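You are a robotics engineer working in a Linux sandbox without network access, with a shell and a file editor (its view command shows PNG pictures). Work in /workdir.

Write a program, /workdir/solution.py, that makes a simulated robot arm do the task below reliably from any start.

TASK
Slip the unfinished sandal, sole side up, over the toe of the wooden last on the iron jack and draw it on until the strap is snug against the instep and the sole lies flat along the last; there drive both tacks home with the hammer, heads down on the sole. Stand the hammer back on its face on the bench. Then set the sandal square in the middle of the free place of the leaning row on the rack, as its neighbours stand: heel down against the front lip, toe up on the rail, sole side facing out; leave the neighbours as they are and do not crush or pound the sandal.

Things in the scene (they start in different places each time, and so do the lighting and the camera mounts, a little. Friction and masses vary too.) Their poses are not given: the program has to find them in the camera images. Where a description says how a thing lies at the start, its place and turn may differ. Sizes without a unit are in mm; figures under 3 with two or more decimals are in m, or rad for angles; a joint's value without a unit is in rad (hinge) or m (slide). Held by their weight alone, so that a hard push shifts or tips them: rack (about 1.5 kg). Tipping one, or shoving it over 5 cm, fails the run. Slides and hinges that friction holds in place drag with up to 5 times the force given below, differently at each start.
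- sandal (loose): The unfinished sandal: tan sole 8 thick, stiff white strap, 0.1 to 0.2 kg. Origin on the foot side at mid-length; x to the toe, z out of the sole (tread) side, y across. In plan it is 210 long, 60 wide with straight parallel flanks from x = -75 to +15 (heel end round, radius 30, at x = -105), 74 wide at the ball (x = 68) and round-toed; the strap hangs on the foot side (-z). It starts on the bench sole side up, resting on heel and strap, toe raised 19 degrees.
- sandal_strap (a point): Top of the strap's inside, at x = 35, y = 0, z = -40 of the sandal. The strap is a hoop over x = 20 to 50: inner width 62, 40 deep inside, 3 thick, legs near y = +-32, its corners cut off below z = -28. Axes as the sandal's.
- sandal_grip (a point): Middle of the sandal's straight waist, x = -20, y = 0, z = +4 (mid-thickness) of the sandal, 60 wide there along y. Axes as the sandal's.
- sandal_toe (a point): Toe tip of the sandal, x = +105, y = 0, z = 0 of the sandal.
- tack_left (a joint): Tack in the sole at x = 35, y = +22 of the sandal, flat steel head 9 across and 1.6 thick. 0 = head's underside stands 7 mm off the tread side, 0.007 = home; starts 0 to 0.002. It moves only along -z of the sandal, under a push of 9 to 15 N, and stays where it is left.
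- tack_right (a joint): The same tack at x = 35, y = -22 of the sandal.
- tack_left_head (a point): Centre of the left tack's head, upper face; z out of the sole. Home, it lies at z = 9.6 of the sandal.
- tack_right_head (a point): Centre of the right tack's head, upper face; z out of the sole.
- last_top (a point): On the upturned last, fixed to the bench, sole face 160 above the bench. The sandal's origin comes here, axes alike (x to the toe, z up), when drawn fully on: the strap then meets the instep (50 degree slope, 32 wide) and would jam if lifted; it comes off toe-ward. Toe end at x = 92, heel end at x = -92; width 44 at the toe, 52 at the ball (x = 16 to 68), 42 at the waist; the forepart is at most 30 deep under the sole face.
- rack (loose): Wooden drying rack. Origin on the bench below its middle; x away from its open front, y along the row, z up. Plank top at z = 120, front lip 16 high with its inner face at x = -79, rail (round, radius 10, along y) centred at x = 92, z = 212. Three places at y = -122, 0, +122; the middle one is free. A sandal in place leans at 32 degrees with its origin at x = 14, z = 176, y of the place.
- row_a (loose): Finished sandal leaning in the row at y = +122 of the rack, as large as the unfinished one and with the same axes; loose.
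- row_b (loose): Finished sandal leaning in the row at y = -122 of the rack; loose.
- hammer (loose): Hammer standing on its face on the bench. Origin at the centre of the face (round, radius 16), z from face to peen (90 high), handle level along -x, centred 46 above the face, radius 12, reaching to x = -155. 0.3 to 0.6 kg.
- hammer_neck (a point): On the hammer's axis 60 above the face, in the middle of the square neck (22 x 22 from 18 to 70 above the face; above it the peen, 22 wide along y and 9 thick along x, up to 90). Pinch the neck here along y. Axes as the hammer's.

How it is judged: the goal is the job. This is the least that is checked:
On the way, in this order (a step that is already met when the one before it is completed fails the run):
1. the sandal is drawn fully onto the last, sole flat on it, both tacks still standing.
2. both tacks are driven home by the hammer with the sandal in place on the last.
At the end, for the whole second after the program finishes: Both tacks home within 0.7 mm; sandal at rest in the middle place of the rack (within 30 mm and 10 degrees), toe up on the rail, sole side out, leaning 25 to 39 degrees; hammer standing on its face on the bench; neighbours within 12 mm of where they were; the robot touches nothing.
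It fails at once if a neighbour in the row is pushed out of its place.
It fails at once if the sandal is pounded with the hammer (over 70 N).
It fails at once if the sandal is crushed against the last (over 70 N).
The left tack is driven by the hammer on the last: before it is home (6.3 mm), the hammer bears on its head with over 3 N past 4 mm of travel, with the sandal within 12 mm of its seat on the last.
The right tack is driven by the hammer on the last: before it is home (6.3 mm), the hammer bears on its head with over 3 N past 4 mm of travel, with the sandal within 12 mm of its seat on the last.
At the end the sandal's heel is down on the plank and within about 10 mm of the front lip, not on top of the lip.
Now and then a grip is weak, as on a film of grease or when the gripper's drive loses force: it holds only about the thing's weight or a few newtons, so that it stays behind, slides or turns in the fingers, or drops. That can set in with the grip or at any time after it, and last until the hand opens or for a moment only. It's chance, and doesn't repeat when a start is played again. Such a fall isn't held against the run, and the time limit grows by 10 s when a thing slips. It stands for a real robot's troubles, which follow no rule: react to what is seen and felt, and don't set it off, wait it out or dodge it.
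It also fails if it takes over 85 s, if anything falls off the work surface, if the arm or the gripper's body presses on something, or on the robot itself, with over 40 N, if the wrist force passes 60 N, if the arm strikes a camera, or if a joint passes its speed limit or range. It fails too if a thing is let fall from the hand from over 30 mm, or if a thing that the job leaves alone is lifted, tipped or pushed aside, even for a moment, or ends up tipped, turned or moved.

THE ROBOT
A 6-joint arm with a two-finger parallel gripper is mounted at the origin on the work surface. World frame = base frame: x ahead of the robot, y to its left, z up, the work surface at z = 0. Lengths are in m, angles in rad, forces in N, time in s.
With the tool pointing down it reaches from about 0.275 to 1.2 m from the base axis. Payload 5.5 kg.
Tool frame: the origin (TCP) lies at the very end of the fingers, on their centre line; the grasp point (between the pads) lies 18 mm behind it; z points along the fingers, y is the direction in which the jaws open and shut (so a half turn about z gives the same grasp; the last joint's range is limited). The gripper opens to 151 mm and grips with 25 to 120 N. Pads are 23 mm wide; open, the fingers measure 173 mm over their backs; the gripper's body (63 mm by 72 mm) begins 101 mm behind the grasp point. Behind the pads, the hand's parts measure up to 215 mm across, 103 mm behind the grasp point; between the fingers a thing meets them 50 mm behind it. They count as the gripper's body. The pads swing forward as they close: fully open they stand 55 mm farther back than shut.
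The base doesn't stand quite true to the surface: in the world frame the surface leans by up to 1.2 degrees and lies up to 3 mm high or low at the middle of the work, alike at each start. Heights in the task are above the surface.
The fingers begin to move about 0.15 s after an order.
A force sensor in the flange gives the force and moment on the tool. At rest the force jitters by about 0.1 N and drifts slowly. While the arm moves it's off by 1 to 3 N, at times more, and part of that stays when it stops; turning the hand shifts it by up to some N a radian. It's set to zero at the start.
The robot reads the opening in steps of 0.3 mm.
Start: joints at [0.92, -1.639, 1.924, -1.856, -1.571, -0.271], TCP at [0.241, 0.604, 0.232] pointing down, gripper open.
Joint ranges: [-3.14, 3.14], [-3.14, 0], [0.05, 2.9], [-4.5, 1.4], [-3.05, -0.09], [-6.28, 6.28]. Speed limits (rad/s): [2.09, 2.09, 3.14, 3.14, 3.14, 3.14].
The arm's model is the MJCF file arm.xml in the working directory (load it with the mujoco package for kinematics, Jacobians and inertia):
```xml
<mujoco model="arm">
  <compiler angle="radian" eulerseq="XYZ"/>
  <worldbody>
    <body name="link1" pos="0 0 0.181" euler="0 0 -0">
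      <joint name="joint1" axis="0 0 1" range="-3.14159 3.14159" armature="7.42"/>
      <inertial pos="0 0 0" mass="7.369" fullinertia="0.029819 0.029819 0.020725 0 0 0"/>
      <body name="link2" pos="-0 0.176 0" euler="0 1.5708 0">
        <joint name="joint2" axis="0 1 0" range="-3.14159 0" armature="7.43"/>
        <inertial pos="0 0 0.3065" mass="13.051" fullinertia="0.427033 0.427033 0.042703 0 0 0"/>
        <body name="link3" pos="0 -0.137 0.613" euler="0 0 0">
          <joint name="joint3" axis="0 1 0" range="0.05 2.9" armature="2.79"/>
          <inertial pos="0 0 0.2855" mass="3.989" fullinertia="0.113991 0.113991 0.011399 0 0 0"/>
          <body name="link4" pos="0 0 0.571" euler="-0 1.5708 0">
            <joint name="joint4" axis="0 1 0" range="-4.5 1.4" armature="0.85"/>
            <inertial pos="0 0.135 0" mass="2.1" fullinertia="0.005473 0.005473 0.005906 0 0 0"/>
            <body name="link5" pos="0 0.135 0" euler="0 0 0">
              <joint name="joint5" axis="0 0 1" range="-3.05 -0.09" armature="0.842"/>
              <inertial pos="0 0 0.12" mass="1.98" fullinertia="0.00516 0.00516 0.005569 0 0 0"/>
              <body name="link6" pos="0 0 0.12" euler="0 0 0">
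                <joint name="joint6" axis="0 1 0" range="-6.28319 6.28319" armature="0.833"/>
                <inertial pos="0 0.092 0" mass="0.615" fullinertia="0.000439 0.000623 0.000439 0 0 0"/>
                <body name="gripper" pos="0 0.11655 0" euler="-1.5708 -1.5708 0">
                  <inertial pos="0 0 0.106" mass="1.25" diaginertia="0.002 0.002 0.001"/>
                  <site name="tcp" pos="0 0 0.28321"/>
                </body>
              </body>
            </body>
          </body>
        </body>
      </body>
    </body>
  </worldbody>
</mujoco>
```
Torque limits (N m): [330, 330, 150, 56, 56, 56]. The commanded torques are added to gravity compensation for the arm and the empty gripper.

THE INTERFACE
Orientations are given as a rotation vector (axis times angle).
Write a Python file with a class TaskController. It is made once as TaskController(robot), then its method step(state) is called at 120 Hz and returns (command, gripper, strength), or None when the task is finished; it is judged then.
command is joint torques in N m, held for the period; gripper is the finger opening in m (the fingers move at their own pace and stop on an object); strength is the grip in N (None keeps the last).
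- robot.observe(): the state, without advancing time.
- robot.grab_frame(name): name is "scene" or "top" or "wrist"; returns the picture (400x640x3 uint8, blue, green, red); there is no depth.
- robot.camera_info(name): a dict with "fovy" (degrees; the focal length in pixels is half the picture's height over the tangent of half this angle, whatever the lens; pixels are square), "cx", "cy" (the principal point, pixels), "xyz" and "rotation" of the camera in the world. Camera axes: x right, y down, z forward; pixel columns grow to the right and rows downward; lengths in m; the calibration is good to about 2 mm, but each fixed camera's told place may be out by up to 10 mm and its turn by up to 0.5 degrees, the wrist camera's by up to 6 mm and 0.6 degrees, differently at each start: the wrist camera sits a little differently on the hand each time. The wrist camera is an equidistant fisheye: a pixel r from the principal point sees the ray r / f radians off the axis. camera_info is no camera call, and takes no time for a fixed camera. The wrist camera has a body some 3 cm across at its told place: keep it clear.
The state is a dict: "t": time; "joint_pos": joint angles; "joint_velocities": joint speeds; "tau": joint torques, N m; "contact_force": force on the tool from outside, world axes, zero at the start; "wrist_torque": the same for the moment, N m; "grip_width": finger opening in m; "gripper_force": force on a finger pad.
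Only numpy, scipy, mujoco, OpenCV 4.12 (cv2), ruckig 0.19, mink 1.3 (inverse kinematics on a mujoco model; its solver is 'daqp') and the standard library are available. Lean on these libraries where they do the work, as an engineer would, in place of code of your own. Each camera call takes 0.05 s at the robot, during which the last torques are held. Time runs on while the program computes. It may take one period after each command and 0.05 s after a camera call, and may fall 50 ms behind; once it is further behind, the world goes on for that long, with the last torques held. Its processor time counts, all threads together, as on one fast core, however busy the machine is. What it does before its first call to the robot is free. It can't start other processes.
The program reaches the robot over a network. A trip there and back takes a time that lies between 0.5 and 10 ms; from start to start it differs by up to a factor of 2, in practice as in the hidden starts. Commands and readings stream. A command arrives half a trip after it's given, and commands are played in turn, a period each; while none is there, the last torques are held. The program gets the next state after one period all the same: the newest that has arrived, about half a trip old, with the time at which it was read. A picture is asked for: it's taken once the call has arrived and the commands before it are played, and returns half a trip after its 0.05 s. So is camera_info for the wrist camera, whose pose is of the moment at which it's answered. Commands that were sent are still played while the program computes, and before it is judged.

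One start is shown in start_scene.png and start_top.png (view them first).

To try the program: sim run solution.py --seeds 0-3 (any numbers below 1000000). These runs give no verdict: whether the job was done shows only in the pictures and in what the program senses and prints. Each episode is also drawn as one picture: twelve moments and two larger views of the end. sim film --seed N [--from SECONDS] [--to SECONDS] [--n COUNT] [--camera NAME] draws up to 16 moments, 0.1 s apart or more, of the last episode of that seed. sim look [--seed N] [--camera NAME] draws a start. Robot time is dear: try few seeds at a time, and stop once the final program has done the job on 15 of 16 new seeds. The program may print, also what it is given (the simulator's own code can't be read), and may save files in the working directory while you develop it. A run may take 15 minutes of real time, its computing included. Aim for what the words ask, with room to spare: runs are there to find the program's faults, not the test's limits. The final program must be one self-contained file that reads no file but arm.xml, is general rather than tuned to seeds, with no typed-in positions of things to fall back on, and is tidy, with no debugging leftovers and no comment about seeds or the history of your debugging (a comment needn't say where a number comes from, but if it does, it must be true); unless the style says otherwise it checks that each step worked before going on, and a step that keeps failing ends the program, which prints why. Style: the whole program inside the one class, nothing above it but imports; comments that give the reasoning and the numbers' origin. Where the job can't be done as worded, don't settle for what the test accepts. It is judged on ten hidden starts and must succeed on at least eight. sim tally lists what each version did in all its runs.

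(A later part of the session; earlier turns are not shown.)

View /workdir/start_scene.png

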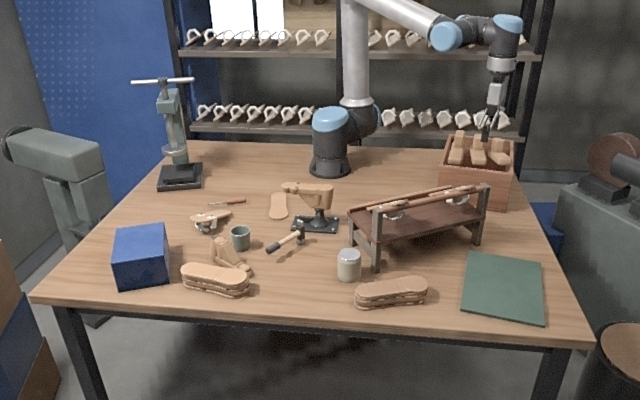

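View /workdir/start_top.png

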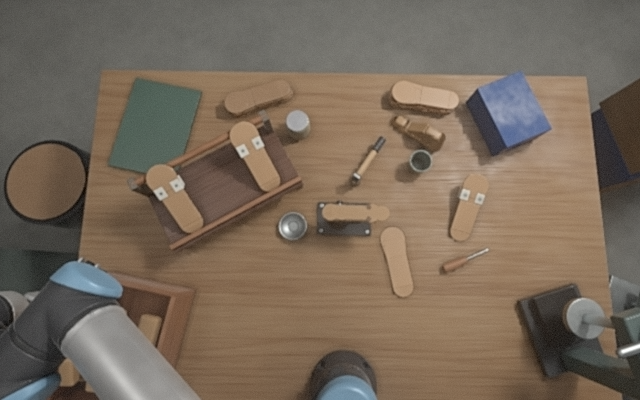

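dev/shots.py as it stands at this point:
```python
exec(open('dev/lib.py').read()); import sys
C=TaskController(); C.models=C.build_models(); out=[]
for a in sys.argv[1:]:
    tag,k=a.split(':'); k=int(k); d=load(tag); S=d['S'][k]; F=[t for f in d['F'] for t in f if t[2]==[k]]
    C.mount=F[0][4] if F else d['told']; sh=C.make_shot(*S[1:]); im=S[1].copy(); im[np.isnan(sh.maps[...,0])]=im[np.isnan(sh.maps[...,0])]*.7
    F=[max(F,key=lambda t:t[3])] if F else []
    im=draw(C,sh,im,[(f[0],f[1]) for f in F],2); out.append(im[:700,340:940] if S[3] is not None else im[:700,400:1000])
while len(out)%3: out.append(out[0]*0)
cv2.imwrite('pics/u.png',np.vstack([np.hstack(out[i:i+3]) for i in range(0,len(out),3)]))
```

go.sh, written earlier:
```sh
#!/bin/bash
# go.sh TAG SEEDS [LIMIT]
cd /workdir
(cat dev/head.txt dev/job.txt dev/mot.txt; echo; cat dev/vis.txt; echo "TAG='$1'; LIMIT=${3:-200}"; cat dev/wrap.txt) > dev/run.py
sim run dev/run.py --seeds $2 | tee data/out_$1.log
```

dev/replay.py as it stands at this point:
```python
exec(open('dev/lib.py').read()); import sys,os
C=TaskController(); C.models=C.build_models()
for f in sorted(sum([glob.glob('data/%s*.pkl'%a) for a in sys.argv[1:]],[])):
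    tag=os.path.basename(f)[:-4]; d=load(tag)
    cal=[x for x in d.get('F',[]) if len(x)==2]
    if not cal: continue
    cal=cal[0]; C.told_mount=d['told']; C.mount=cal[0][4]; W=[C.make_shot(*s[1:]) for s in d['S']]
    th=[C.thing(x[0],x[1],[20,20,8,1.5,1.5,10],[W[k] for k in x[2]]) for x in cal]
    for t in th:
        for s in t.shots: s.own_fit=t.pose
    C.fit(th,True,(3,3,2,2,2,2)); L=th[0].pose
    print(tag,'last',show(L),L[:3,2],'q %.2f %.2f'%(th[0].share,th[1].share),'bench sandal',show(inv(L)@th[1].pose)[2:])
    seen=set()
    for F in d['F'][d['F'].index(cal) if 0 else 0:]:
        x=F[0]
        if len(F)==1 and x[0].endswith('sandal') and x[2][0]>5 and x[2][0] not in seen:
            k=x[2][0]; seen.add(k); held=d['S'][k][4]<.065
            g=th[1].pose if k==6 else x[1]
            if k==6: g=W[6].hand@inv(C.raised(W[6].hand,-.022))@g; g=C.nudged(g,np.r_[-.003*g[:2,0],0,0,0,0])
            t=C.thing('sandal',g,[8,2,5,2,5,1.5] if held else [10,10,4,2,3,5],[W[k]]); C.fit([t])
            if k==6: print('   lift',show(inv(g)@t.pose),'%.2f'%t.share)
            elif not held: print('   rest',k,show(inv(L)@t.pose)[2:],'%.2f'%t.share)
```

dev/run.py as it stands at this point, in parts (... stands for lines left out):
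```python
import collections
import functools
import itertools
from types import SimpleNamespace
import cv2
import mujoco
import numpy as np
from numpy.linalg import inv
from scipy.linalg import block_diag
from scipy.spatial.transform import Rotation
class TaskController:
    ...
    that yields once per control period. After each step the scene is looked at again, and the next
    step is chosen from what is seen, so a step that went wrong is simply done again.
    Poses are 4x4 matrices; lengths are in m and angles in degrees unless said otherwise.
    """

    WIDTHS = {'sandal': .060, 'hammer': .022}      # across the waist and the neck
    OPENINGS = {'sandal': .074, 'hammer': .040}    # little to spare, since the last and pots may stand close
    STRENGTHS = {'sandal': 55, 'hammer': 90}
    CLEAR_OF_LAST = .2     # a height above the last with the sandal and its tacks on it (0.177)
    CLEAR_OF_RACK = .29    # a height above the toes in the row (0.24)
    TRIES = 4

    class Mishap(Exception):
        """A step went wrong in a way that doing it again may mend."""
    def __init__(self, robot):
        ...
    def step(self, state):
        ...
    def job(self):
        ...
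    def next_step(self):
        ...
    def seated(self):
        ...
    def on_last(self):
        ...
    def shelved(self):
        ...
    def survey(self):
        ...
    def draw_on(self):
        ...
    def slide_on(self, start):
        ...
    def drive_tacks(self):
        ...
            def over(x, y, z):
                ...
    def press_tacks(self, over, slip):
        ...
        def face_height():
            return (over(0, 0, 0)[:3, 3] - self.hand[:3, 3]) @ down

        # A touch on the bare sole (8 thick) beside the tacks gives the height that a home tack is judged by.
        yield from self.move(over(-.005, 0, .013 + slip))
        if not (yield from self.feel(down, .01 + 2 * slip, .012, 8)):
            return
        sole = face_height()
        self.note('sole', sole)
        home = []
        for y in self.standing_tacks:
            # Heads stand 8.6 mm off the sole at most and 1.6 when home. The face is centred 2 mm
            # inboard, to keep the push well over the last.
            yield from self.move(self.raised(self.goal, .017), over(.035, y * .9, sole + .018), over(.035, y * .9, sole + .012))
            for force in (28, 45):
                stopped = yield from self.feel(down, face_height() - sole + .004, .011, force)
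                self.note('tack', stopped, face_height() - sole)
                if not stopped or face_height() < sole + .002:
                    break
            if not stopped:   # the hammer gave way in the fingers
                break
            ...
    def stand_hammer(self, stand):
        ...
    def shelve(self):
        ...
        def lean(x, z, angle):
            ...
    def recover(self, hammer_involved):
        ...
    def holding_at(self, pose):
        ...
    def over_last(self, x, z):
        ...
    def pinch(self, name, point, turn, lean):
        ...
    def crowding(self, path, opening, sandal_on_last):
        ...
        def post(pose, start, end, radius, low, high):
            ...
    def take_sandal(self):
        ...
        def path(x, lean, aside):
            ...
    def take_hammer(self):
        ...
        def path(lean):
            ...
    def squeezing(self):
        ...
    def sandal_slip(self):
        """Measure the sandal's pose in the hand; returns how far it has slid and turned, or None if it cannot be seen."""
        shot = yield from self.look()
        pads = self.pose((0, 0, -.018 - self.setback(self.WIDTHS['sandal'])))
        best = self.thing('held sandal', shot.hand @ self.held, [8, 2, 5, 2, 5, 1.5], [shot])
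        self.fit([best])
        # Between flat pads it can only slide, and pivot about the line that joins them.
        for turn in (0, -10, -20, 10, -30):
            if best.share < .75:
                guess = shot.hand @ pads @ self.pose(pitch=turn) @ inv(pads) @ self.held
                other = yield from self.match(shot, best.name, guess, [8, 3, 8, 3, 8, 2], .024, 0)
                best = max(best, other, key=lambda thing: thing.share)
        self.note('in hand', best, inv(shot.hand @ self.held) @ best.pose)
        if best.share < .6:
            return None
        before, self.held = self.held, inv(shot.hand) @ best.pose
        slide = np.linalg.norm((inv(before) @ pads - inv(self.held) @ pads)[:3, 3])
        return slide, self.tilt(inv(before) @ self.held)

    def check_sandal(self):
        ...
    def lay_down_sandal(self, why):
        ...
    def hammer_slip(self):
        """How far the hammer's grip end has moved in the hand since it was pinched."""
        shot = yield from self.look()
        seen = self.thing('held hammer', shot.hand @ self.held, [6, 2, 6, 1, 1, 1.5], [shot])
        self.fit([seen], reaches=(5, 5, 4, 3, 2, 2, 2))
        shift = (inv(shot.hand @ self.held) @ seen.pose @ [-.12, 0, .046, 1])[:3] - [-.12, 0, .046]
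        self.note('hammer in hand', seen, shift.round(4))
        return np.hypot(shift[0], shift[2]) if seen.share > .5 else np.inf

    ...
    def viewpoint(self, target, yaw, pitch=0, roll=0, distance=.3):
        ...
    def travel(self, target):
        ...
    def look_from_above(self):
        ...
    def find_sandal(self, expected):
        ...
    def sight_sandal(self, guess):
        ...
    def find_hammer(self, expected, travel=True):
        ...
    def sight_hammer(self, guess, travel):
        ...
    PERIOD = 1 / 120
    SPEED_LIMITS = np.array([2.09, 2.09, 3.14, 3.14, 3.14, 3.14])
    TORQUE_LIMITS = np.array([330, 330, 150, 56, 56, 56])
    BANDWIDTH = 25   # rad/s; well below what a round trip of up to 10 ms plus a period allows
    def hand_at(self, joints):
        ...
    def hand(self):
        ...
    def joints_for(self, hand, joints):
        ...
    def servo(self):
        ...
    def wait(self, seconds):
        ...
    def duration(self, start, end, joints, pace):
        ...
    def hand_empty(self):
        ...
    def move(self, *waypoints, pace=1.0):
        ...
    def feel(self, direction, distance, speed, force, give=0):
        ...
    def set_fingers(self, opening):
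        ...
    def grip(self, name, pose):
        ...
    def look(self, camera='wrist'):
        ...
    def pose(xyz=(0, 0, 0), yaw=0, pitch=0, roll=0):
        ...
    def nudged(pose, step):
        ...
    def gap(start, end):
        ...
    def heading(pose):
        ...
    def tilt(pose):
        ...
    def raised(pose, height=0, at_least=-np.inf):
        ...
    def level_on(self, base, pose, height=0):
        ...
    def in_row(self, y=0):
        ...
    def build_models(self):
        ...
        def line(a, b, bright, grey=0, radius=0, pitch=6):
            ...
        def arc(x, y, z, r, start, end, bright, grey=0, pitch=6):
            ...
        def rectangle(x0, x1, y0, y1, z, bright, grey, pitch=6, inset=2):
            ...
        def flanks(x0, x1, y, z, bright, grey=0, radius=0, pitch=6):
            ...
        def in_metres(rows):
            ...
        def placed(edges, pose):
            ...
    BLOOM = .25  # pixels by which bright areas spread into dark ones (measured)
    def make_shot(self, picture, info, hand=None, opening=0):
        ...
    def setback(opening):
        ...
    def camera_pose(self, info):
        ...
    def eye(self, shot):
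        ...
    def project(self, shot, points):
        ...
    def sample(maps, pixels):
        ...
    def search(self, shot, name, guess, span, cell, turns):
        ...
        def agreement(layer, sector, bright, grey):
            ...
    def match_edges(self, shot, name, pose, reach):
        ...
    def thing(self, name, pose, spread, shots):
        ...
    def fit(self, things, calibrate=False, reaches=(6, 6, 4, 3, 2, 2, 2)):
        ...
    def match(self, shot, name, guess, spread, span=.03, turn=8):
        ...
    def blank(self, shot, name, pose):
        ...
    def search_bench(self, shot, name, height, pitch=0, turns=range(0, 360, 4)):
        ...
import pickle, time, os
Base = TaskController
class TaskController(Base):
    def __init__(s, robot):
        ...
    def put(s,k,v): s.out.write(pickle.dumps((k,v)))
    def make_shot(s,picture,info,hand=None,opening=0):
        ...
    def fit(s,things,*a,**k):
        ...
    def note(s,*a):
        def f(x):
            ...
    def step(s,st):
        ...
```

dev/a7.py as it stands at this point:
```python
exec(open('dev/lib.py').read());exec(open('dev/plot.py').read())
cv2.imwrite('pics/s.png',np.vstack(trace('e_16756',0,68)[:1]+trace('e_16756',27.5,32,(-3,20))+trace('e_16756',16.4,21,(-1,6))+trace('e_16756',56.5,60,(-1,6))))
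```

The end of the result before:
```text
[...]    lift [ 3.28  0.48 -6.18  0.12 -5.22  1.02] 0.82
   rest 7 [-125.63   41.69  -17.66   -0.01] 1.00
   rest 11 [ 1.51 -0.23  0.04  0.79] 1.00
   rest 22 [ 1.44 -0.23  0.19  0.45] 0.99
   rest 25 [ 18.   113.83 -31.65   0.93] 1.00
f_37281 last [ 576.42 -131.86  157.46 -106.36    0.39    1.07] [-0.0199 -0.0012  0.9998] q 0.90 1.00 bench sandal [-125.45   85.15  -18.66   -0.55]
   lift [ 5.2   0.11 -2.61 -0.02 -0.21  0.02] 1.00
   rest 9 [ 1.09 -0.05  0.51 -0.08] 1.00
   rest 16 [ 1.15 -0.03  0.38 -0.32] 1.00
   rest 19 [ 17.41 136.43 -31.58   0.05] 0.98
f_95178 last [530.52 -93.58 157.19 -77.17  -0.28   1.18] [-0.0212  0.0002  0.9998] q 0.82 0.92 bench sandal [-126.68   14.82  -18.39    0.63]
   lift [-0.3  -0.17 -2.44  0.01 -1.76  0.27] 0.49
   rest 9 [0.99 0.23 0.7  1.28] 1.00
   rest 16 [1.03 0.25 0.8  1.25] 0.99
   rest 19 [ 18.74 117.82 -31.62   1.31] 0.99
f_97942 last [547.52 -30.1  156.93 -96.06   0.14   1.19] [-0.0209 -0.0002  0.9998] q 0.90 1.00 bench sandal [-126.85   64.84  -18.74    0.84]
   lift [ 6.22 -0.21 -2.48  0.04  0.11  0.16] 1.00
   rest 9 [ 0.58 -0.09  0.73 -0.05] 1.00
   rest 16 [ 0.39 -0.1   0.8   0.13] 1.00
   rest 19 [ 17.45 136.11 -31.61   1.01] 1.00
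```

```bash
cd /workdir; sed -i 's/np.r_\[-.003\*g\[:2,0\]/np.r_[.003*g[:2,0]/' dev/replay.py; python3 dev/replay.py f_ e_16756 | grep -E "lift"
```

```text
   lift [-0.71  0.91 -1.53  0.27  0.    0.12] 1.00
   lift [-1.85  0.55  1.01 -0.02  0.61 -0.04] 0.92
   lift [-0.1   0.11 -1.06 -0.02 -0.49  0.03] 1.00
   lift [-0.2   0.01  0.35 -0.29  1.14  0.28] 0.89
   lift [ 0.94 -0.16 -0.71  0.05  0.02  0.2 ] 1.00
```

```bash
cd /workdir; python3 - <<'E'
s=open('dev/job.txt').read()
s=s.replace("""        for turn in (0, -10, -20, 10, -30):
            if best.share < .75:""","""        for turn in (0, -10, -20, 10, -30):
            if best.share < (.95 if turn == 0 else .85):""")
open('dev/job.txt','w').write(s)
E
cat > dev/sum.sh <<'E'
for f in data/$1_*.txt; do echo "== $f"; grep -E "grasp|lean|snug|tack|plank|lip|stand|from above" $f | cut -d' ' -f1,4- | tr '\n' ';' | sed 's/0\.0 //g'; echo; grep -E "seated" $f | tail -1; grep shelved $f | tail -1; echo "min q: $(for k in 'view row' 'view last' 'view sandal' 'in hand sandal' 'g0 sandal' 'g0 hammer' 'held hammer'; do echo -n "$k $(grep "$k" $f | sed 's/^[^q]*q=\([0-9.]*\).*/\1/' | sort | head -1); "; done)"; done
E
dev/go.sh g 100-105; bash dev/sum.sh g
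```

```text
seed 100: ran (54.49 s, 0.05 s of it while the program computed)
  peaks (forces smoothed over 0.04 s; joint_speed as a share of its limit): {'wrist_N': 24.22, 'joint_speed': 0.67}
  printed:
    tag g_91713
    Done at 53.2 s.
seed 101: ran (65.08 s, 0.05 s of it while the program computed)
  peaks (forces smoothed over 0.04 s; joint_speed as a share of its limit): {'wrist_N': 22.21, 'joint_speed': 0.67}
  printed:
    tag g_52451
    Done at 63.8 s.
seed 102: ran (57.9 s)
  peaks (forces smoothed over 0.04 s; joint_speed as a share of its limit): {'wrist_N': 22.21, 'joint_speed': 0.7}
  printed:
    tag g_27337
    Done at 56.6 s.
seed 103: ran (51.83 s, 0.05 s of it while the program computed)
  peaks (forces smoothed over 0.04 s; joint_speed as a share of its limit): {'wrist_N': 23.58, 'joint_speed': 0.7}
  printed:
    tag g_15761
    Done at 50.5 s.
seed 104: ran (53.24 s)
  peaks (forces smoothed over 0.04 s; joint_speed as a share of its limit): {'wrist_N': 23.02, 'joint_speed': 0.69}
  printed:
    tag g_47133
    Done at 51.9 s.
seed 105: ran (52.92 s)
  peaks (forces smoothed over 0.04 s; joint_speed as a share of its limit): {'wrist_N': 21.91, 'joint_speed': 0.69}
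  printed:
    tag g_00992
    Done at 51.6 s.
seed 100 drawn, picture: /workdir/pics/film_27_100.png
seed 101 drawn, picture: /workdir/pics/film_27_101.png
seed 102 drawn, picture: /workdir/pics/film_27_102.png
seed 103 drawn, picture: /workdir/pics/film_27_103.png
seed 104 drawn, picture: /workdir/pics/film_27_104.png
seed 105 drawn, picture: /workdir/pics/film_27_105.png
6 run
g_00992 [12.3-21.1] [25.7-37.0] [40.8-50.1]
g_15761 [12.8-21.4] [25.1-36.4] [39.9-49.0 DIP 41.02+0.03 to 24]
g_27337 [12.9-21.3] [25.2-27.6 DIP 26.32+0.10 to 28] [30.5-41.9] [45.9-55.1]
g_47133 [13.1-21.7] [25.5-37.1] [40.8-50.4]
g_52451 [12.8-20.8] [24.5-35.1] [38.0-49.6] [53.0-62.2]
g_91713 [12.5-21.5] [25.8-37.5] [41.8-51.7]
== data/g_00992.txt
11.0 grasp (-0.004, 0, 0) 0 0;21.1 snug True [-0.4 -0.1 -0.1 --0.2 -0.0];24.9 lean 12 0;31.7 tack True 0.001082;33.6 tack True 0.001041;37.0 stand True [-0.3 0.2 -0.5 0.0];48.4 plank True [-68.6 -0.1 121.4 -35.1 -0.0];49.7 lip True [-76.0 -0.1 122.5 -35.1 -0.0];
22.5 w74.0 g0 seated? [0.0 0.1 0.4 -0.5 0.5 -0.2]
51.6 w74.0 g0 shelved? [13.8 0.3 176.9 -0.1 -31.6 -0.0] [-7.570e-02  5.000e-04  1.219e-01  1.000e+00]
min q: view row 0.90; view last 0.84; view sandal 1.00; in hand sandal 0.97; g0 sandal 0.99; g0 hammer 0.93; held hammer 0.84; 
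== data/g_15761.txt
11.6 grasp (-0.004, 0, 0) 0 0;21.4 snug True [-0.8 0.2 0.5 --0.1 0.0];24.2 lean 12 0;31.0 tack True 0.001046;33.0 tack True 0.001144;36.4 stand True [-0.4 -0.1 0.0];47.4 plank True [-68.5 -0.1 119.6 -35.1 -0.0];48.6 lip True [-74.9 -0.1 120.9 -35.1 -0.0];
22.8 w74.0 g0 seated? [0.0 0.1 -0.3 0.3 1.5 0.1]
50.5 w74.0 g0 shelved? [13.6 -0.2 176.7 0.2 -31.6 -0.1] [-7.570e-02 -5.000e-04  1.216e-01  1.000e+00]
min q: view row 0.87; view last 0.87; view sandal 0.99; in hand sandal 0.96; g0 sandal 0.90; g0 hammer 0.87; held hammer 0.86; 
== data/g_27337.txt
11.6 grasp (-0.004, 0, 0) 0 0;21.3 snug True [-0.4 0.3 1.4 --0.2 0.0];24.3 lean 12 0;27.6 stand True [-0.4 -6.3 0.0];29.6 lean 12 0;36.5 tack True 0.001215;38.5 tack True 0.00106;41.9 stand True [-0.4 -0.0];53.4 plank True [-68.8 -121.4 -35.0 -0.0];54.7 lip True [-75.4 -122.6 -35.1 -0.0];
28.7 w40.1 g0 seated? [0.6 0.3 1.7 0.2 0.5 0.3]
56.6 w74.0 g0 shelved? [13.1 0.1 178.3 0.1 -32.0 0.2] [-0.0759 -0.      0.1227  1.    ]
min q: view row 0.88; view last 0.88; view sandal 0.89; in hand sandal 0.93; g0 sandal 0.99; g0 hammer 0.92; held hammer 0.59; 
== data/g_47133.txt
11.8 grasp (-0.004, 0, 0) 0 0;21.7 snug True [-0.1 0.3 2.2 --0.2 0.0];24.6 lean 12 0;31.6 tack True 0.0009955;33.6 tack True 0.001063;37.1 stand True [-0.3 -0.1 -0.2 --0.0];48.7 plank True [-68.5 -0.1 119.6 -35.1 -0.0];5lip True [-75.2 -0.1 120.8 -35.1 -0.0];
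23.1 w74.0 g0 seated? [0.8 0.4 1.3 0.2 0.9 0.4]
51.9 w74.0 g0 shelved? [12.7 -0.3 178.3 0.3 -31.7 0.5] [-7.670e-02 -8.000e-04  1.232e-01  1.000e+00]
min q: view row 0.82; view last 0.85; view sandal 1.00; in hand sandal 1.00; g0 sandal 1.00; g0 hammer 0.87; held hammer 0.79; 
== data/g_52451.txt
11.5 grasp (-0.004, 0, 0) 0 0;20.9 snug True [0.3 0.2 2.1 --0.2 0.0];23.6 lean 12 0;30.9 tack False -0.003855;35.1 stand True [-0.4 -0.1 -5.7 -0.0];37.1 lean 12 0;44.1 tack True 0.001013;46.1 tack True 0.001064;49.6 stand True [-0.4 -0.1 -0.3 --0.0];60.5 plank True [-68.5 -0.1 121.2 -35.1 -0.0];61.8 lip True [-76.0 -0.1 122.3 -35.1 -0.0];
36.2 w40.1 g0 seated? [1.0 0.3 0.6 0.3 0.4 0.0]
63.8 w74.0 g0 shelved? [12.9 0.1 177.9 0.3 -31.6 0.2] [-7.660e-02 -4.000e-04  1.229e-01  1.000e+00]
min q: view row 0.83; view last 0.85; view sandal 1.00; in hand sandal 1.00; g0 sandal 0.99; g0 hammer 0.82; held hammer 0.75; 
== data/g_91713.txt
11.2 grasp (-0.004, 0, 0) 0 0;21.5 snug True [-0.8 0.4 -0.6 --0.2 0.1];24.6 lean 32 0;32.0 tack True 0.0009983;33.9 tack True 0.0009789;37.6 stand True [-0.1 -0.1 -0.0];5plank True [-68.6 -0.1 119.8 -35.1 -0.0];51.2 lip True [-75.5 -0.2 121.0 -35.1 -0.0];
22.9 w74.0 g0 seated? [0.5 -0.0 0.1 0.4 0.5 -0.1]
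53.2 w74.0 g0 shelved? [12.9 -0.5 177.7 0.2 -31.7 0.1] [-7.640e-02 -9.000e-04  1.225e-01  1.000e+00]
min q: view row 0.89; view last 0.74; view sandal 1.00; in hand sandal 1.00; g0 sandal 0.98; g0 hammer 0.91; held hammer 0.68;
```

```bash
cd /workdir; python3 - <<'E'
s=open('dev/job.txt').read()
s=s.replace("'hammer': 90}","'hammer': 110}").replace("for force in (28, 45):","for force in (25, 45):").replace("sole + .002","sole + .0019")
open('dev/job.txt','w').write(s)
E
cat > dev/fault.txt <<'E'

Logged = TaskController
class TaskController(Logged):
    cnt=collections.Counter(); loose=(-1,-1,0)
    def hit(s,k):
        s.cnt[k]+=1; r='%s%d'%(k,s.cnt[k]) in FAULTS
        if r: s.note('FAULT',k)
        return r
    def grip(s,name,pose):
        yield from super().grip(name,pose)
        t=s.state['t']
        if s.hit('stay'+name): s.loose=(t-.2,t+.55,s.WIDTHS[name]+.006); yield from s.wait(.25)
    def check_sandal(s):
        if s.hit('turn'): yield from s.lay_down_sandal('injected')
        r=yield from super().check_sandal()
        if s.hit('dropS'): t=s.state['t']+FAULTS['dropS%d'%s.cnt['dropS']]; s.loose=(t,t+.3,.072)
        return r
    def take_sandal(s):
        yield from super().take_sandal()
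        if s.hit('dropT'): t=s.state['t']+FAULTS['dropT%d'%s.cnt['dropT']]; s.loose=(t,t+.3,.072)
    def hammer_slip(s):
        r=yield from super().hammer_slip()
        if s.hit('dropH'): t=s.state['t']+FAULTS['dropH%d'%s.cnt['dropH']]; s.loose=(t,t+.3,.032)
        return r
    def squeezing(s): return super().squeezing() and not s.hit('weak')
    def seated(s): return super().seated() and not s.hit('seat')
    def shelved(s): return super().shelved() and not s.hit('shelf')
    def step(s,st):
        r=super().step(st)
        if r and s.loose[0]<st['t']<s.loose[1]: r=(r[0],s.loose[2],r[2])
        return r
E
cat > dev/gof.sh <<'E'
#!/bin/bash
cd /workdir
(cat dev/head.txt dev/job.txt dev/mot.txt; echo; cat dev/vis.txt; echo "TAG='$1'; LIMIT=200; FAULTS=$3"; cat dev/wrap.txt dev/fault.txt) > dev/run_$1.py
sim run dev/run_$1.py --seeds $2
E
chmod +x dev/gof.sh
dev/gof.sh h1 103 "dict(staysandal1=1,turn1=1,seat1=1)"; dev/gof.sh h2 104 "dict(weak3=1,turn5=1)"; dev/gof.sh h3 105 "dict(stayhammer1=1,shelf1=1)"; dev/gof.sh h4 103 "dict(dropT1=.7)"; for t in h1 h2 h3 h4; do echo == $t; tail -n +12 data/${t}_*.txt | grep -v "hammer in hand" | cut -c1-150; done
```

```text
seed 103: ran (74.04 s)
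  peaks (forces smoothed over 0.04 s; joint_speed as a share of its limit): {'wrist_N': 19.52, 'joint_speed': 0.7}
  printed:
    tag h1_15761
    15.6 s, draw_on: the sandal slipped as it was lifted; looking again.
    26.8 s, draw_on: injected; looking again.
    Done at 72.7 s.
seed 103 drawn, picture: /workdir/pics/film_28_103.png
1 run
seed 104: ran (75.47 s)
  peaks (forces smoothed over 0.04 s; joint_speed as a share of its limit): {'wrist_N': 20.8, 'joint_speed': 0.69}
  printed:
    tag h2_47133
    47.7 s, shelve: the sandal did not come off the last in a firm grip; looking again.
    61.4 s, shelve: injected; looking again.
    Done at 74.2 s.
seed 104 drawn, picture: /workdir/pics/film_29_104.png
1 run
seed 105: ran (67.75 s)
  peaks (forces smoothed over 0.04 s; joint_speed as a share of its limit): {'wrist_N': 25.09, 'joint_speed': 0.69}
  printed:
    tag h3_00992
    Done at 66.5 s.
seed 105 drawn, picture: /workdir/pics/film_30_105.png
1 run
seed 103: ran (32.56 s)
  peaks (forces smoothed over 0.04 s; joint_speed as a share of its limit): {'wrist_N': 8.94, 'joint_speed': 0.74}
  printed:
    tag h4_15761
    16.5 s, draw_on: the sandal is out of the fingers; looking again.
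    Stopped at 31.3 s: the sandal is nowhere to be seen sole side up.
seed 103 drawn, picture: /workdir/pics/film_31_103.png
1 run
== h1
11.5 w74.0 g0 pots [675.9 -172.1 -1.3 -0.0 -1.4 0.1] [791.8 155.9 2.1 -0.0 -1.4 0.1] hammer [-84.7 148.0 -160.0 -107.4 0.0 0.0]
11.5 w74.0 g0 seated? [168.9 -85.1 -125.8 71.0 -18.5 -0.6]
11.5 w74.0 g0 grasp (-0.004, 0, 0) 0 0
13.4 w58.2 g56 FAULT staysandal
14.4 w57.0 g58 in hand sandal [486.6 -300.7 30.2 -9.8 -17.3 0.1] q=0.95 #6 [-9.6 -0.1 -18.0 -0.1 2.5 0.3]
16.8 w74.0 g0 sandal sandal [486.9 -300.7 28.0 -9.8 -19.7 0.0] q=1.00 #7
16.8 w74.0 g0 seated? [169.3 -84.8 -125.9 70.9 -18.4 -0.3]
16.8 w74.0 g0 grasp (-0.004, 0, 0) 0 0
19.3 w58.2 g58 in hand sandal [490.0 -301.0 49.3 -9.9 -19.8 0.2] q=0.98 #8 [0.5 -0.0 -0.5 -0.1 -0.1 0.1]
21.9 w58.2 g58 FAULT turn
28.2 w74.0 g0 sandal sandal [485.8 -300.6 28.2 -9.8 -19.8 -0.1] q=1.00 #9
28.2 w74.0 g0 seated? [169.0 -85.8 -125.7 70.9 -18.5 -0.4]
28.2 w74.0 g0 grasp (-0.004, 0, 0) 0 0
30.7 w58.2 g58 in hand sandal [489.2 -301.0 49.2 -9.8 -19.8 0.2] q=0.98 #10 [0.7 -0.1 -0.8 0.0 -0.1 0.3]
33.6 w58.2 g58 in hand sandal [554.9 -218.5 205.8 -80.9 0.8 1.6] q=0.98 #11 [-0.4 0.0 0.1 -0.4 0.9 0.2]
34.4 w58.2 g59 in hand sandal [554.2 -207.1 160.0 -80.7 -0.4 1.5] q=1.00 #12 [0.1 0.0 0.1 -0.0 -0.3 0.1]
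38.1 w58.2 g59 snug True [-0.9 0.1 0.2 -0.0 -0.1 0.0]
39.5 w74.0 g0 sandal sandal [539.9 -120.1 155.3 -80.2 1.4 1.4] q=0.95 #13
39.5 w74.0 g0 seated? [-0.0 0.0 -0.2 0.3 1.5 0.0]
39.5 w74.0 g0 FAULT seat
41.6 w58.2 g58 in hand sandal [541.7 -129.7 160.1 -80.8 -0.2 1.6] q=0.95 #14 [-0.2 0.4 0.6 -0.2 -0.1 0.3]
43.7 w58.5 g59 snug True [-0.8 0.3 -1.1 -0.0 -0.1 0.0]
45.1 w74.0 g0 sandal sandal [539.9 -120.0 155.4 -80.4 1.2 1.3] q=0.92 #15
45.1 w74.0 g0 seated? [-0.1 0.0 -0.2 0.2 1.4 -0.1]
46.5 w40.1 g0 hammer hammer [680.3 -12.3 -1.1 171.6 1.3 -0.3] q=0.89 #16 hammer [672.5 -11.5 2.6 171.9 -11.8 -0.3] q=0.46 #16
46.5 w40.1 g0 lean 12 0
51.3 w18.1 g113 sole 0.008391
53.3 w18.1 g115 tack True 0.001076
55.2 w18.1 g115 tack True 0.00119
58.7 w18.1 g113 stand True [-0.4 0.0 -0.1 0.0 0.0 0.0]
59.8 w40.1 g0 hammer hammer [681.3 -12.2 -1.7 171.4 1.3 -0.3] q=0.85 #21 hammer [677.1 -11.6 3.2 171.4 -11.5 -0.3] q=0.74 #21
61.4 w74.0 g0 sandal sandal [539.9 -119.9 154.8 -80.3 1.6 1.2] q=0.92 #22
61.4 w74.0 g0 shelved? [-201.9 -400.4 159.3 -109.0 1.7 -0.2] [-0.1677 -0.3011  0.1624  1.    ]
65.0 w58.2 g58 in hand sandal [554.8 -208.7 160.4 -81.0 -0.8 1.6] q=1.00 #23 [-0.1 0.4 0.7 -0.3 -0.7 0.2]
68.1 w58.2 g59 in hand sandal [513.4 322.9 238.9 29.4 -37.2 -0.8] q=1.00 #24 [0.5 0.2 0.7 0.2 -1.0 0.1]
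69.7 w58.2 g59 plank True [-68.6 -0.1 119.2 0.0 -35.1 -0.0]
70.8 w58.2 g59 lip True [-74.4 -0.1 120.3 0.0 -35.1 -0.0]
72.7 w74.0 g0 sandal sandal [536.4 334.5 173.2 29.2 -33.1 -0.7] q=0.99 #25
72.7 w74.0 g0 shelved? [13.3 -0.1 177.0 0.1 -31.8 0.0] [-7.590e-02 -3.000e-04  1.216e-01  1.000e+00]
== h2
11.8 w74.0 g0 pots [656.6 -160.8 -0.8 -0.0 -1.3 0.1] [760.5 139.2 1.8 -0.0 -1.3 0.1] hammer [-109.8 166.0 -160.0 -99.2 0.0 0.0]
11.8 w74.0 g0 seated? [287.3 81.8 -124.9 92.1 -18.7 0.5]
11.8 w74.0 g0 grasp (-0.004, 0, 0) 0 0
14.4 w58.2 g58 in hand sandal [487.7 -399.9 51.9 -12.9 -19.8 1.6] q=1.00 #6 [0.1 -0.3 0.1 -0.1 0.2 0.7]
17.5 w58.2 g59 in hand sandal [449.9 -197.7 204.1 -104.8 0.3 1.7] q=1.00 #7 [0.2 0.0 -0.4 -0.0 -0.1 0.5]
18.2 w58.2 g59 in hand sandal [454.1 -185.9 158.7 -104.8 0.6 1.5] q=1.00 #8 [-0.1 0.1 -0.1 -0.0 0.2 0.3]
21.7 w58.2 g59 snug True [-0.1 0.3 2.2 -0.0 -0.2 0.0]
23.1 w74.0 g0 sandal sandal [476.7 -101.6 156.6 -104.5 1.3 1.6] q=1.00 #9
23.1 w74.0 g0 seated? [0.8 0.4 1.3 0.2 0.9 0.4]
24.6 w40.1 g0 hammer hammer [674.6 -41.7 -0.6 158.5 1.1 -0.5] q=0.89 #10 hammer [665.8 -38.8 3.2 158.7 -11.9 -0.7] q=0.75 #10
24.6 w40.1 g0 lean 12 0
29.6 w18.1 g113 sole 0.008086
31.6 w18.1 g115 tack True 0.001066
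33.5 w18.1 g115 tack True 0.001129
37.1 w18.1 g113 stand True [-0.3 -0.1 -0.2 0.0 0.0 -0.0]
38.2 w40.1 g0 hammer hammer [674.5 -43.3 -0.9 159.9 1.1 -0.4] q=0.84 #15 hammer [670.5 -41.9 3.5 160.0 -11.7 -0.8] q=0.69 #15
40.0 w74.0 g0 sandal sandal [476.6 -101.8 156.6 -104.5 1.1 1.9] q=1.00 #16
40.0 w74.0 g0 shelved? [-290.6 -313.6 161.4 -138.4 0.7 0.7] [-0.2121 -0.244   0.1627  1.    ]
43.6 w58.2 g58 in hand sandal [454.0 -187.7 158.7 -105.0 0.1 1.5] q=1.00 #17 [-0.2 0.4 -0.0 -0.3 -0.3 0.3]
43.6 w58.2 g58 FAULT weak
47.2 w58.2 g59 snug True [-0.5 0.2 1.8 -0.0 -0.2 0.0]
48.7 w74.0 g0 sandal sandal [476.6 -101.3 156.6 -104.5 1.4 2.2] q=1.00 #18
48.7 w74.0 g0 shelved? [-290.4 -313.3 161.4 -138.4 1.0 0.9] [-0.2119 -0.2436  0.1632  1.    ]
52.3 w58.2 g58 in hand sandal [454.0 -187.7 158.6 -105.0 -0.4 1.3] q=1.00 #19 [-0.2 0.4 -0.1 -0.2 -0.8 0.1]
55.6 w58.2 g59 FAULT turn
62.8 w74.0 g0 sandal sandal [484.8 -399.8 30.1 -12.6 -19.5 0.9] q=1.00 #20
62.8 w74.0 g0 shelved? [-452.4 -564.1 35.1 -46.4 -18.3 0.5] [-0.5212 -0.4919  0.0021  1.    ]
62.8 w74.0 g0 grasp (-0.004, 0, 0) 0 0
65.3 w57.9 g64 in hand sandal [486.7 -400.2 50.2 -12.7 -16.6 1.7] q=1.00 #21 [-1.1 -0.2 -1.3 -0.1 3.0 0.8]
69.6 w57.9 g64 in hand sandal [531.7 314.2 240.0 34.4 -35.9 -0.4] q=1.00 #22 [0.2 -0.0 0.8 -0.0 0.2 0.4]
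70.8 w57.9 g64 plank True [-68.7 -0.1 122.0 0.0 -35.0 -0.0]
72.2 w57.9 g64 lip True [-76.6 -0.1 123.1 0.0 -35.1 -0.0]
74.2 w74.0 g0 sandal sandal [553.2 327.7 175.9 34.5 -32.8 -0.3] q=0.99 #23
74.2 w74.0 g0 shelved? [12.7 -0.1 178.6 0.2 -31.7 0.5] [-7.660e-02 -4.000e-04  1.234e-01  1.000e+00]
== h3
11.0 w74.0 g0 pots [618.2 -175.9 -1.6 -0.0 -1.1 0.0] [746.2 148.1 1.2 -0.0 -1.1 0.0] hammer [37.4 108.4 -160.0 -90.7 0.0 0.0]
11.0 w74.0 g0 seated? [284.6 36.9 -126.2 93.6 -18.8 -0.2]
11.0 w74.0 g0 grasp (-0.004, 0, 0) 0 0
13.6 w58.2 g58 in hand sandal [555.9 -308.1 52.4 4.4 -19.6 -0.6] q=1.00 #6 [0.3 -0.7 -0.1 0.1 0.3 -0.3]
16.7 w58.2 g58 in hand sandal [510.3 -123.7 205.9 -89.0 0.2 1.1] q=1.00 #7 [-0.3 -0.1 -0.4 0.2 0.2 -0.1]
17.4 w58.2 g58 in hand sandal [511.3 -112.0 160.3 -89.4 -0.7 1.0] q=1.00 #8 [0.1 0.0 -0.2 -0.1 -0.8 -0.2]
21.1 w58.2 g59 snug True [-0.4 -0.1 -0.1 -0.0 -0.2 -0.0]
22.5 w74.0 g0 sandal sandal [510.2 -24.0 156.8 -89.8 0.6 0.9] q=1.00 #9
22.5 w74.0 g0 seated? [0.0 0.1 0.4 -0.5 0.5 -0.2]
24.9 w40.1 g0 hammer hammer [624.7 -58.1 -2.0 178.7 1.0 -0.1] q=0.95 #10 hammer [615.8 -57.8 2.1 178.6 -11.9 0.3] q=0.80 #10
24.9 w40.1 g0 lean 12 0
26.4 w18.1 g110 FAULT stayhammer
29.1 w16.9 g163 stand False [0.1 -0.2 -18.2 -0.0 -0.1 -0.1]
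30.2 w40.1 g0 hammer hammer [623.3 -55.7 -2.6 178.2 1.0 -0.1] q=0.95 #13 hammer [605.1 -55.4 2.6 178.3 -11.9 -0.0] q=0.69 #13
30.2 w40.1 g0 seated? [0.0 0.1 0.4 -0.5 0.5 -0.2]
31.2 w40.1 g0 hammer hammer [623.8 -56.1 -2.1 178.3 1.0 -0.2] q=0.92 #14 hammer [614.9 -56.0 2.4 178.3 -11.8 0.3] q=0.70 #14
31.2 w40.1 g0 lean 12 0
36.0 w18.1 g113 sole 0.007423
38.0 w18.1 g115 tack True 0.001106
39.9 w18.1 g115 tack True 0.001093
43.2 w18.1 g113 stand True [-0.4 0.1 -0.6 0.0 0.0 0.0]
44.4 w40.1 g0 hammer hammer [624.4 -55.7 -2.6 177.6 1.0 -0.1] q=0.90 #19 hammer [613.1 -55.5 3.1 177.7 -11.9 -0.0] q=0.70 #19
46.3 w74.0 g0 sandal sandal [510.3 -24.0 157.0 -89.8 0.8 1.0] q=1.00 #20
46.3 w74.0 g0 shelved? [-216.1 -298.2 161.0 -125.7 0.7 -0.2] [-0.1547 -0.213   0.1622  1.    ]
50.0 w57.9 g59 in hand sandal [511.1 -113.3 157.1 -88.7 4.8 1.2] q=1.00 #21 [-0.6 -0.1 -3.2 0.5 4.7 0.0]
53.3 w57.9 g59 in hand sandal [500.3 338.0 238.6 36.2 -36.4 -0.2] q=0.97 #22 [0.5 -0.0 -0.3 -0.1 -0.5 0.5]
54.9 w57.9 g59 plank True [-68.6 -0.1 119.1 0.0 -35.1 -0.0]
56.1 w57.9 g59 lip True [-74.7 -0.1 120.4 0.0 -35.1 -0.0]
58.0 w74.0 g0 sandal sandal [520.9 352.5 173.6 36.3 -32.7 -1.0] q=0.99 #23
58.0 w74.0 g0 shelved? [13.7 0.3 176.9 -0.1 -31.7 -0.2] [-7.560e-02  4.000e-04  1.217e-01  1.000e+00]
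58.0 w74.0 g0 FAULT shelf
58.0 w74.0 g0 grasp (-0.004, 0, 0) 0 0
60.0 w58.2 g58 in hand sandal [523.4 353.9 194.7 36.3 -32.3 -0.9] q=0.95 #24 [0.3 -0.5 -0.6 0.1 0.4 0.1]
61.8 w58.2 g58 in hand sandal [499.9 337.8 238.4 36.4 -36.2 -0.8] q=0.97 #25 [0.0 -0.0 -0.3 0.0 -0.2 0.0]
63.2 w58.2 g58 plank True [-68.8 -0.0 120.6 0.0 -35.0 -0.0]
64.5 w58.2 g58 lip True [-75.7 -0.1 122.0 0.0 -35.1 -0.0]
66.5 w74.0 g0 sandal sandal [521.0 352.5 173.7 36.2 -32.6 -0.9] q=0.99 #26
66.5 w74.0 g0 shelved? [13.8 0.2 177.0 -0.1 -31.7 -0.1] [-7.560e-02  4.000e-04  1.219e-01  1.000e+00]
== h4
11.5 w74.0 g0 pots [675.9 -172.1 -1.3 -0.0 -1.4 0.1] [791.8 155.9 2.1 -0.0 -1.4 0.1] hammer [-84.7 148.0 -160.0 -107.4 0.0 0.0]
11.5 w74.0 g0 seated? [168.9 -85.1 -125.8 71.0 -18.5 -0.6]
11.5 w74.0 g0 grasp (-0.004, 0, 0) 0 0
14.1 w58.2 g58 in hand sandal [489.6 -300.6 49.3 -9.9 -19.5 0.1] q=1.00 #6 [0.5 -0.1 -0.5 -0.1 0.3 0.3]
14.9 w58.2 g58 FAULT dropT
19.4 w74.0 g0 sandal sandal [486.1 -245.9 11.3 -28.7 -23.8 0.2] q=0.36 #7
26.5 w74.0 g0 from above [510.0 -184.0 34.0 -44.0 -19.0 0.0] 0.6827
30.1 w74.0 g0 sandal sandal [515.2 -198.2 29.9 -45.4 -12.9 17.7] q=0.67 #9
30.1 w74.0 g0 from above [490.0 -156.0 160.0 -52.0 0.0 0.0] 0.5996
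31.3 w74.0 g0 sandal sandal [532.2 -157.8 155.9 -51.2 0.2 -0.2] q=0.33 #10
```

```bash
cd /workdir; python3 dev/shots.py h4_15761:7 h4_15761:8 h4_15761:9; grep "hammer in hand" data/h3_*.txt | head -3; cat > dev/a7.py <<'E'
exec(open('dev/lib.py').read());exec(open('dev/plot.py').read())
L=load('h3')['L']; L=L[(L[:,0]>25.5)&(L[:,0]<29.8)]
cv2.imwrite('pics/s.png',np.vstack(trace('h3',25.5,29.8,(-3,40))+[plot(L[:,0],[L[:,16]*1e3,L[:,17]],['w','g'])]))
E
python3 dev/a7.py
```

View /workdir/pics/u.png

View /workdir/pics/s.png

```text
27.3 w16.9 g113 hammer in hand held hammer [623.6 -56.5 1.0 178.0 0.4 0.2] q=0.81 #11 [ 0.001  -0.0002 -0.0134]
27.5 w16.9 g115 hammer in hand held hammer [623.7 -56.6 0.7 178.0 0.5 0.2] q=0.89 #12 [ 0.001  -0.0003 -0.0131]
33.3 w18.1 g111 hammer in hand held hammer [622.7 -54.5 12.2 177.7 1.0 0.0] q=0.93 #15 [ 0.0007 -0.0001  0.0003]
```

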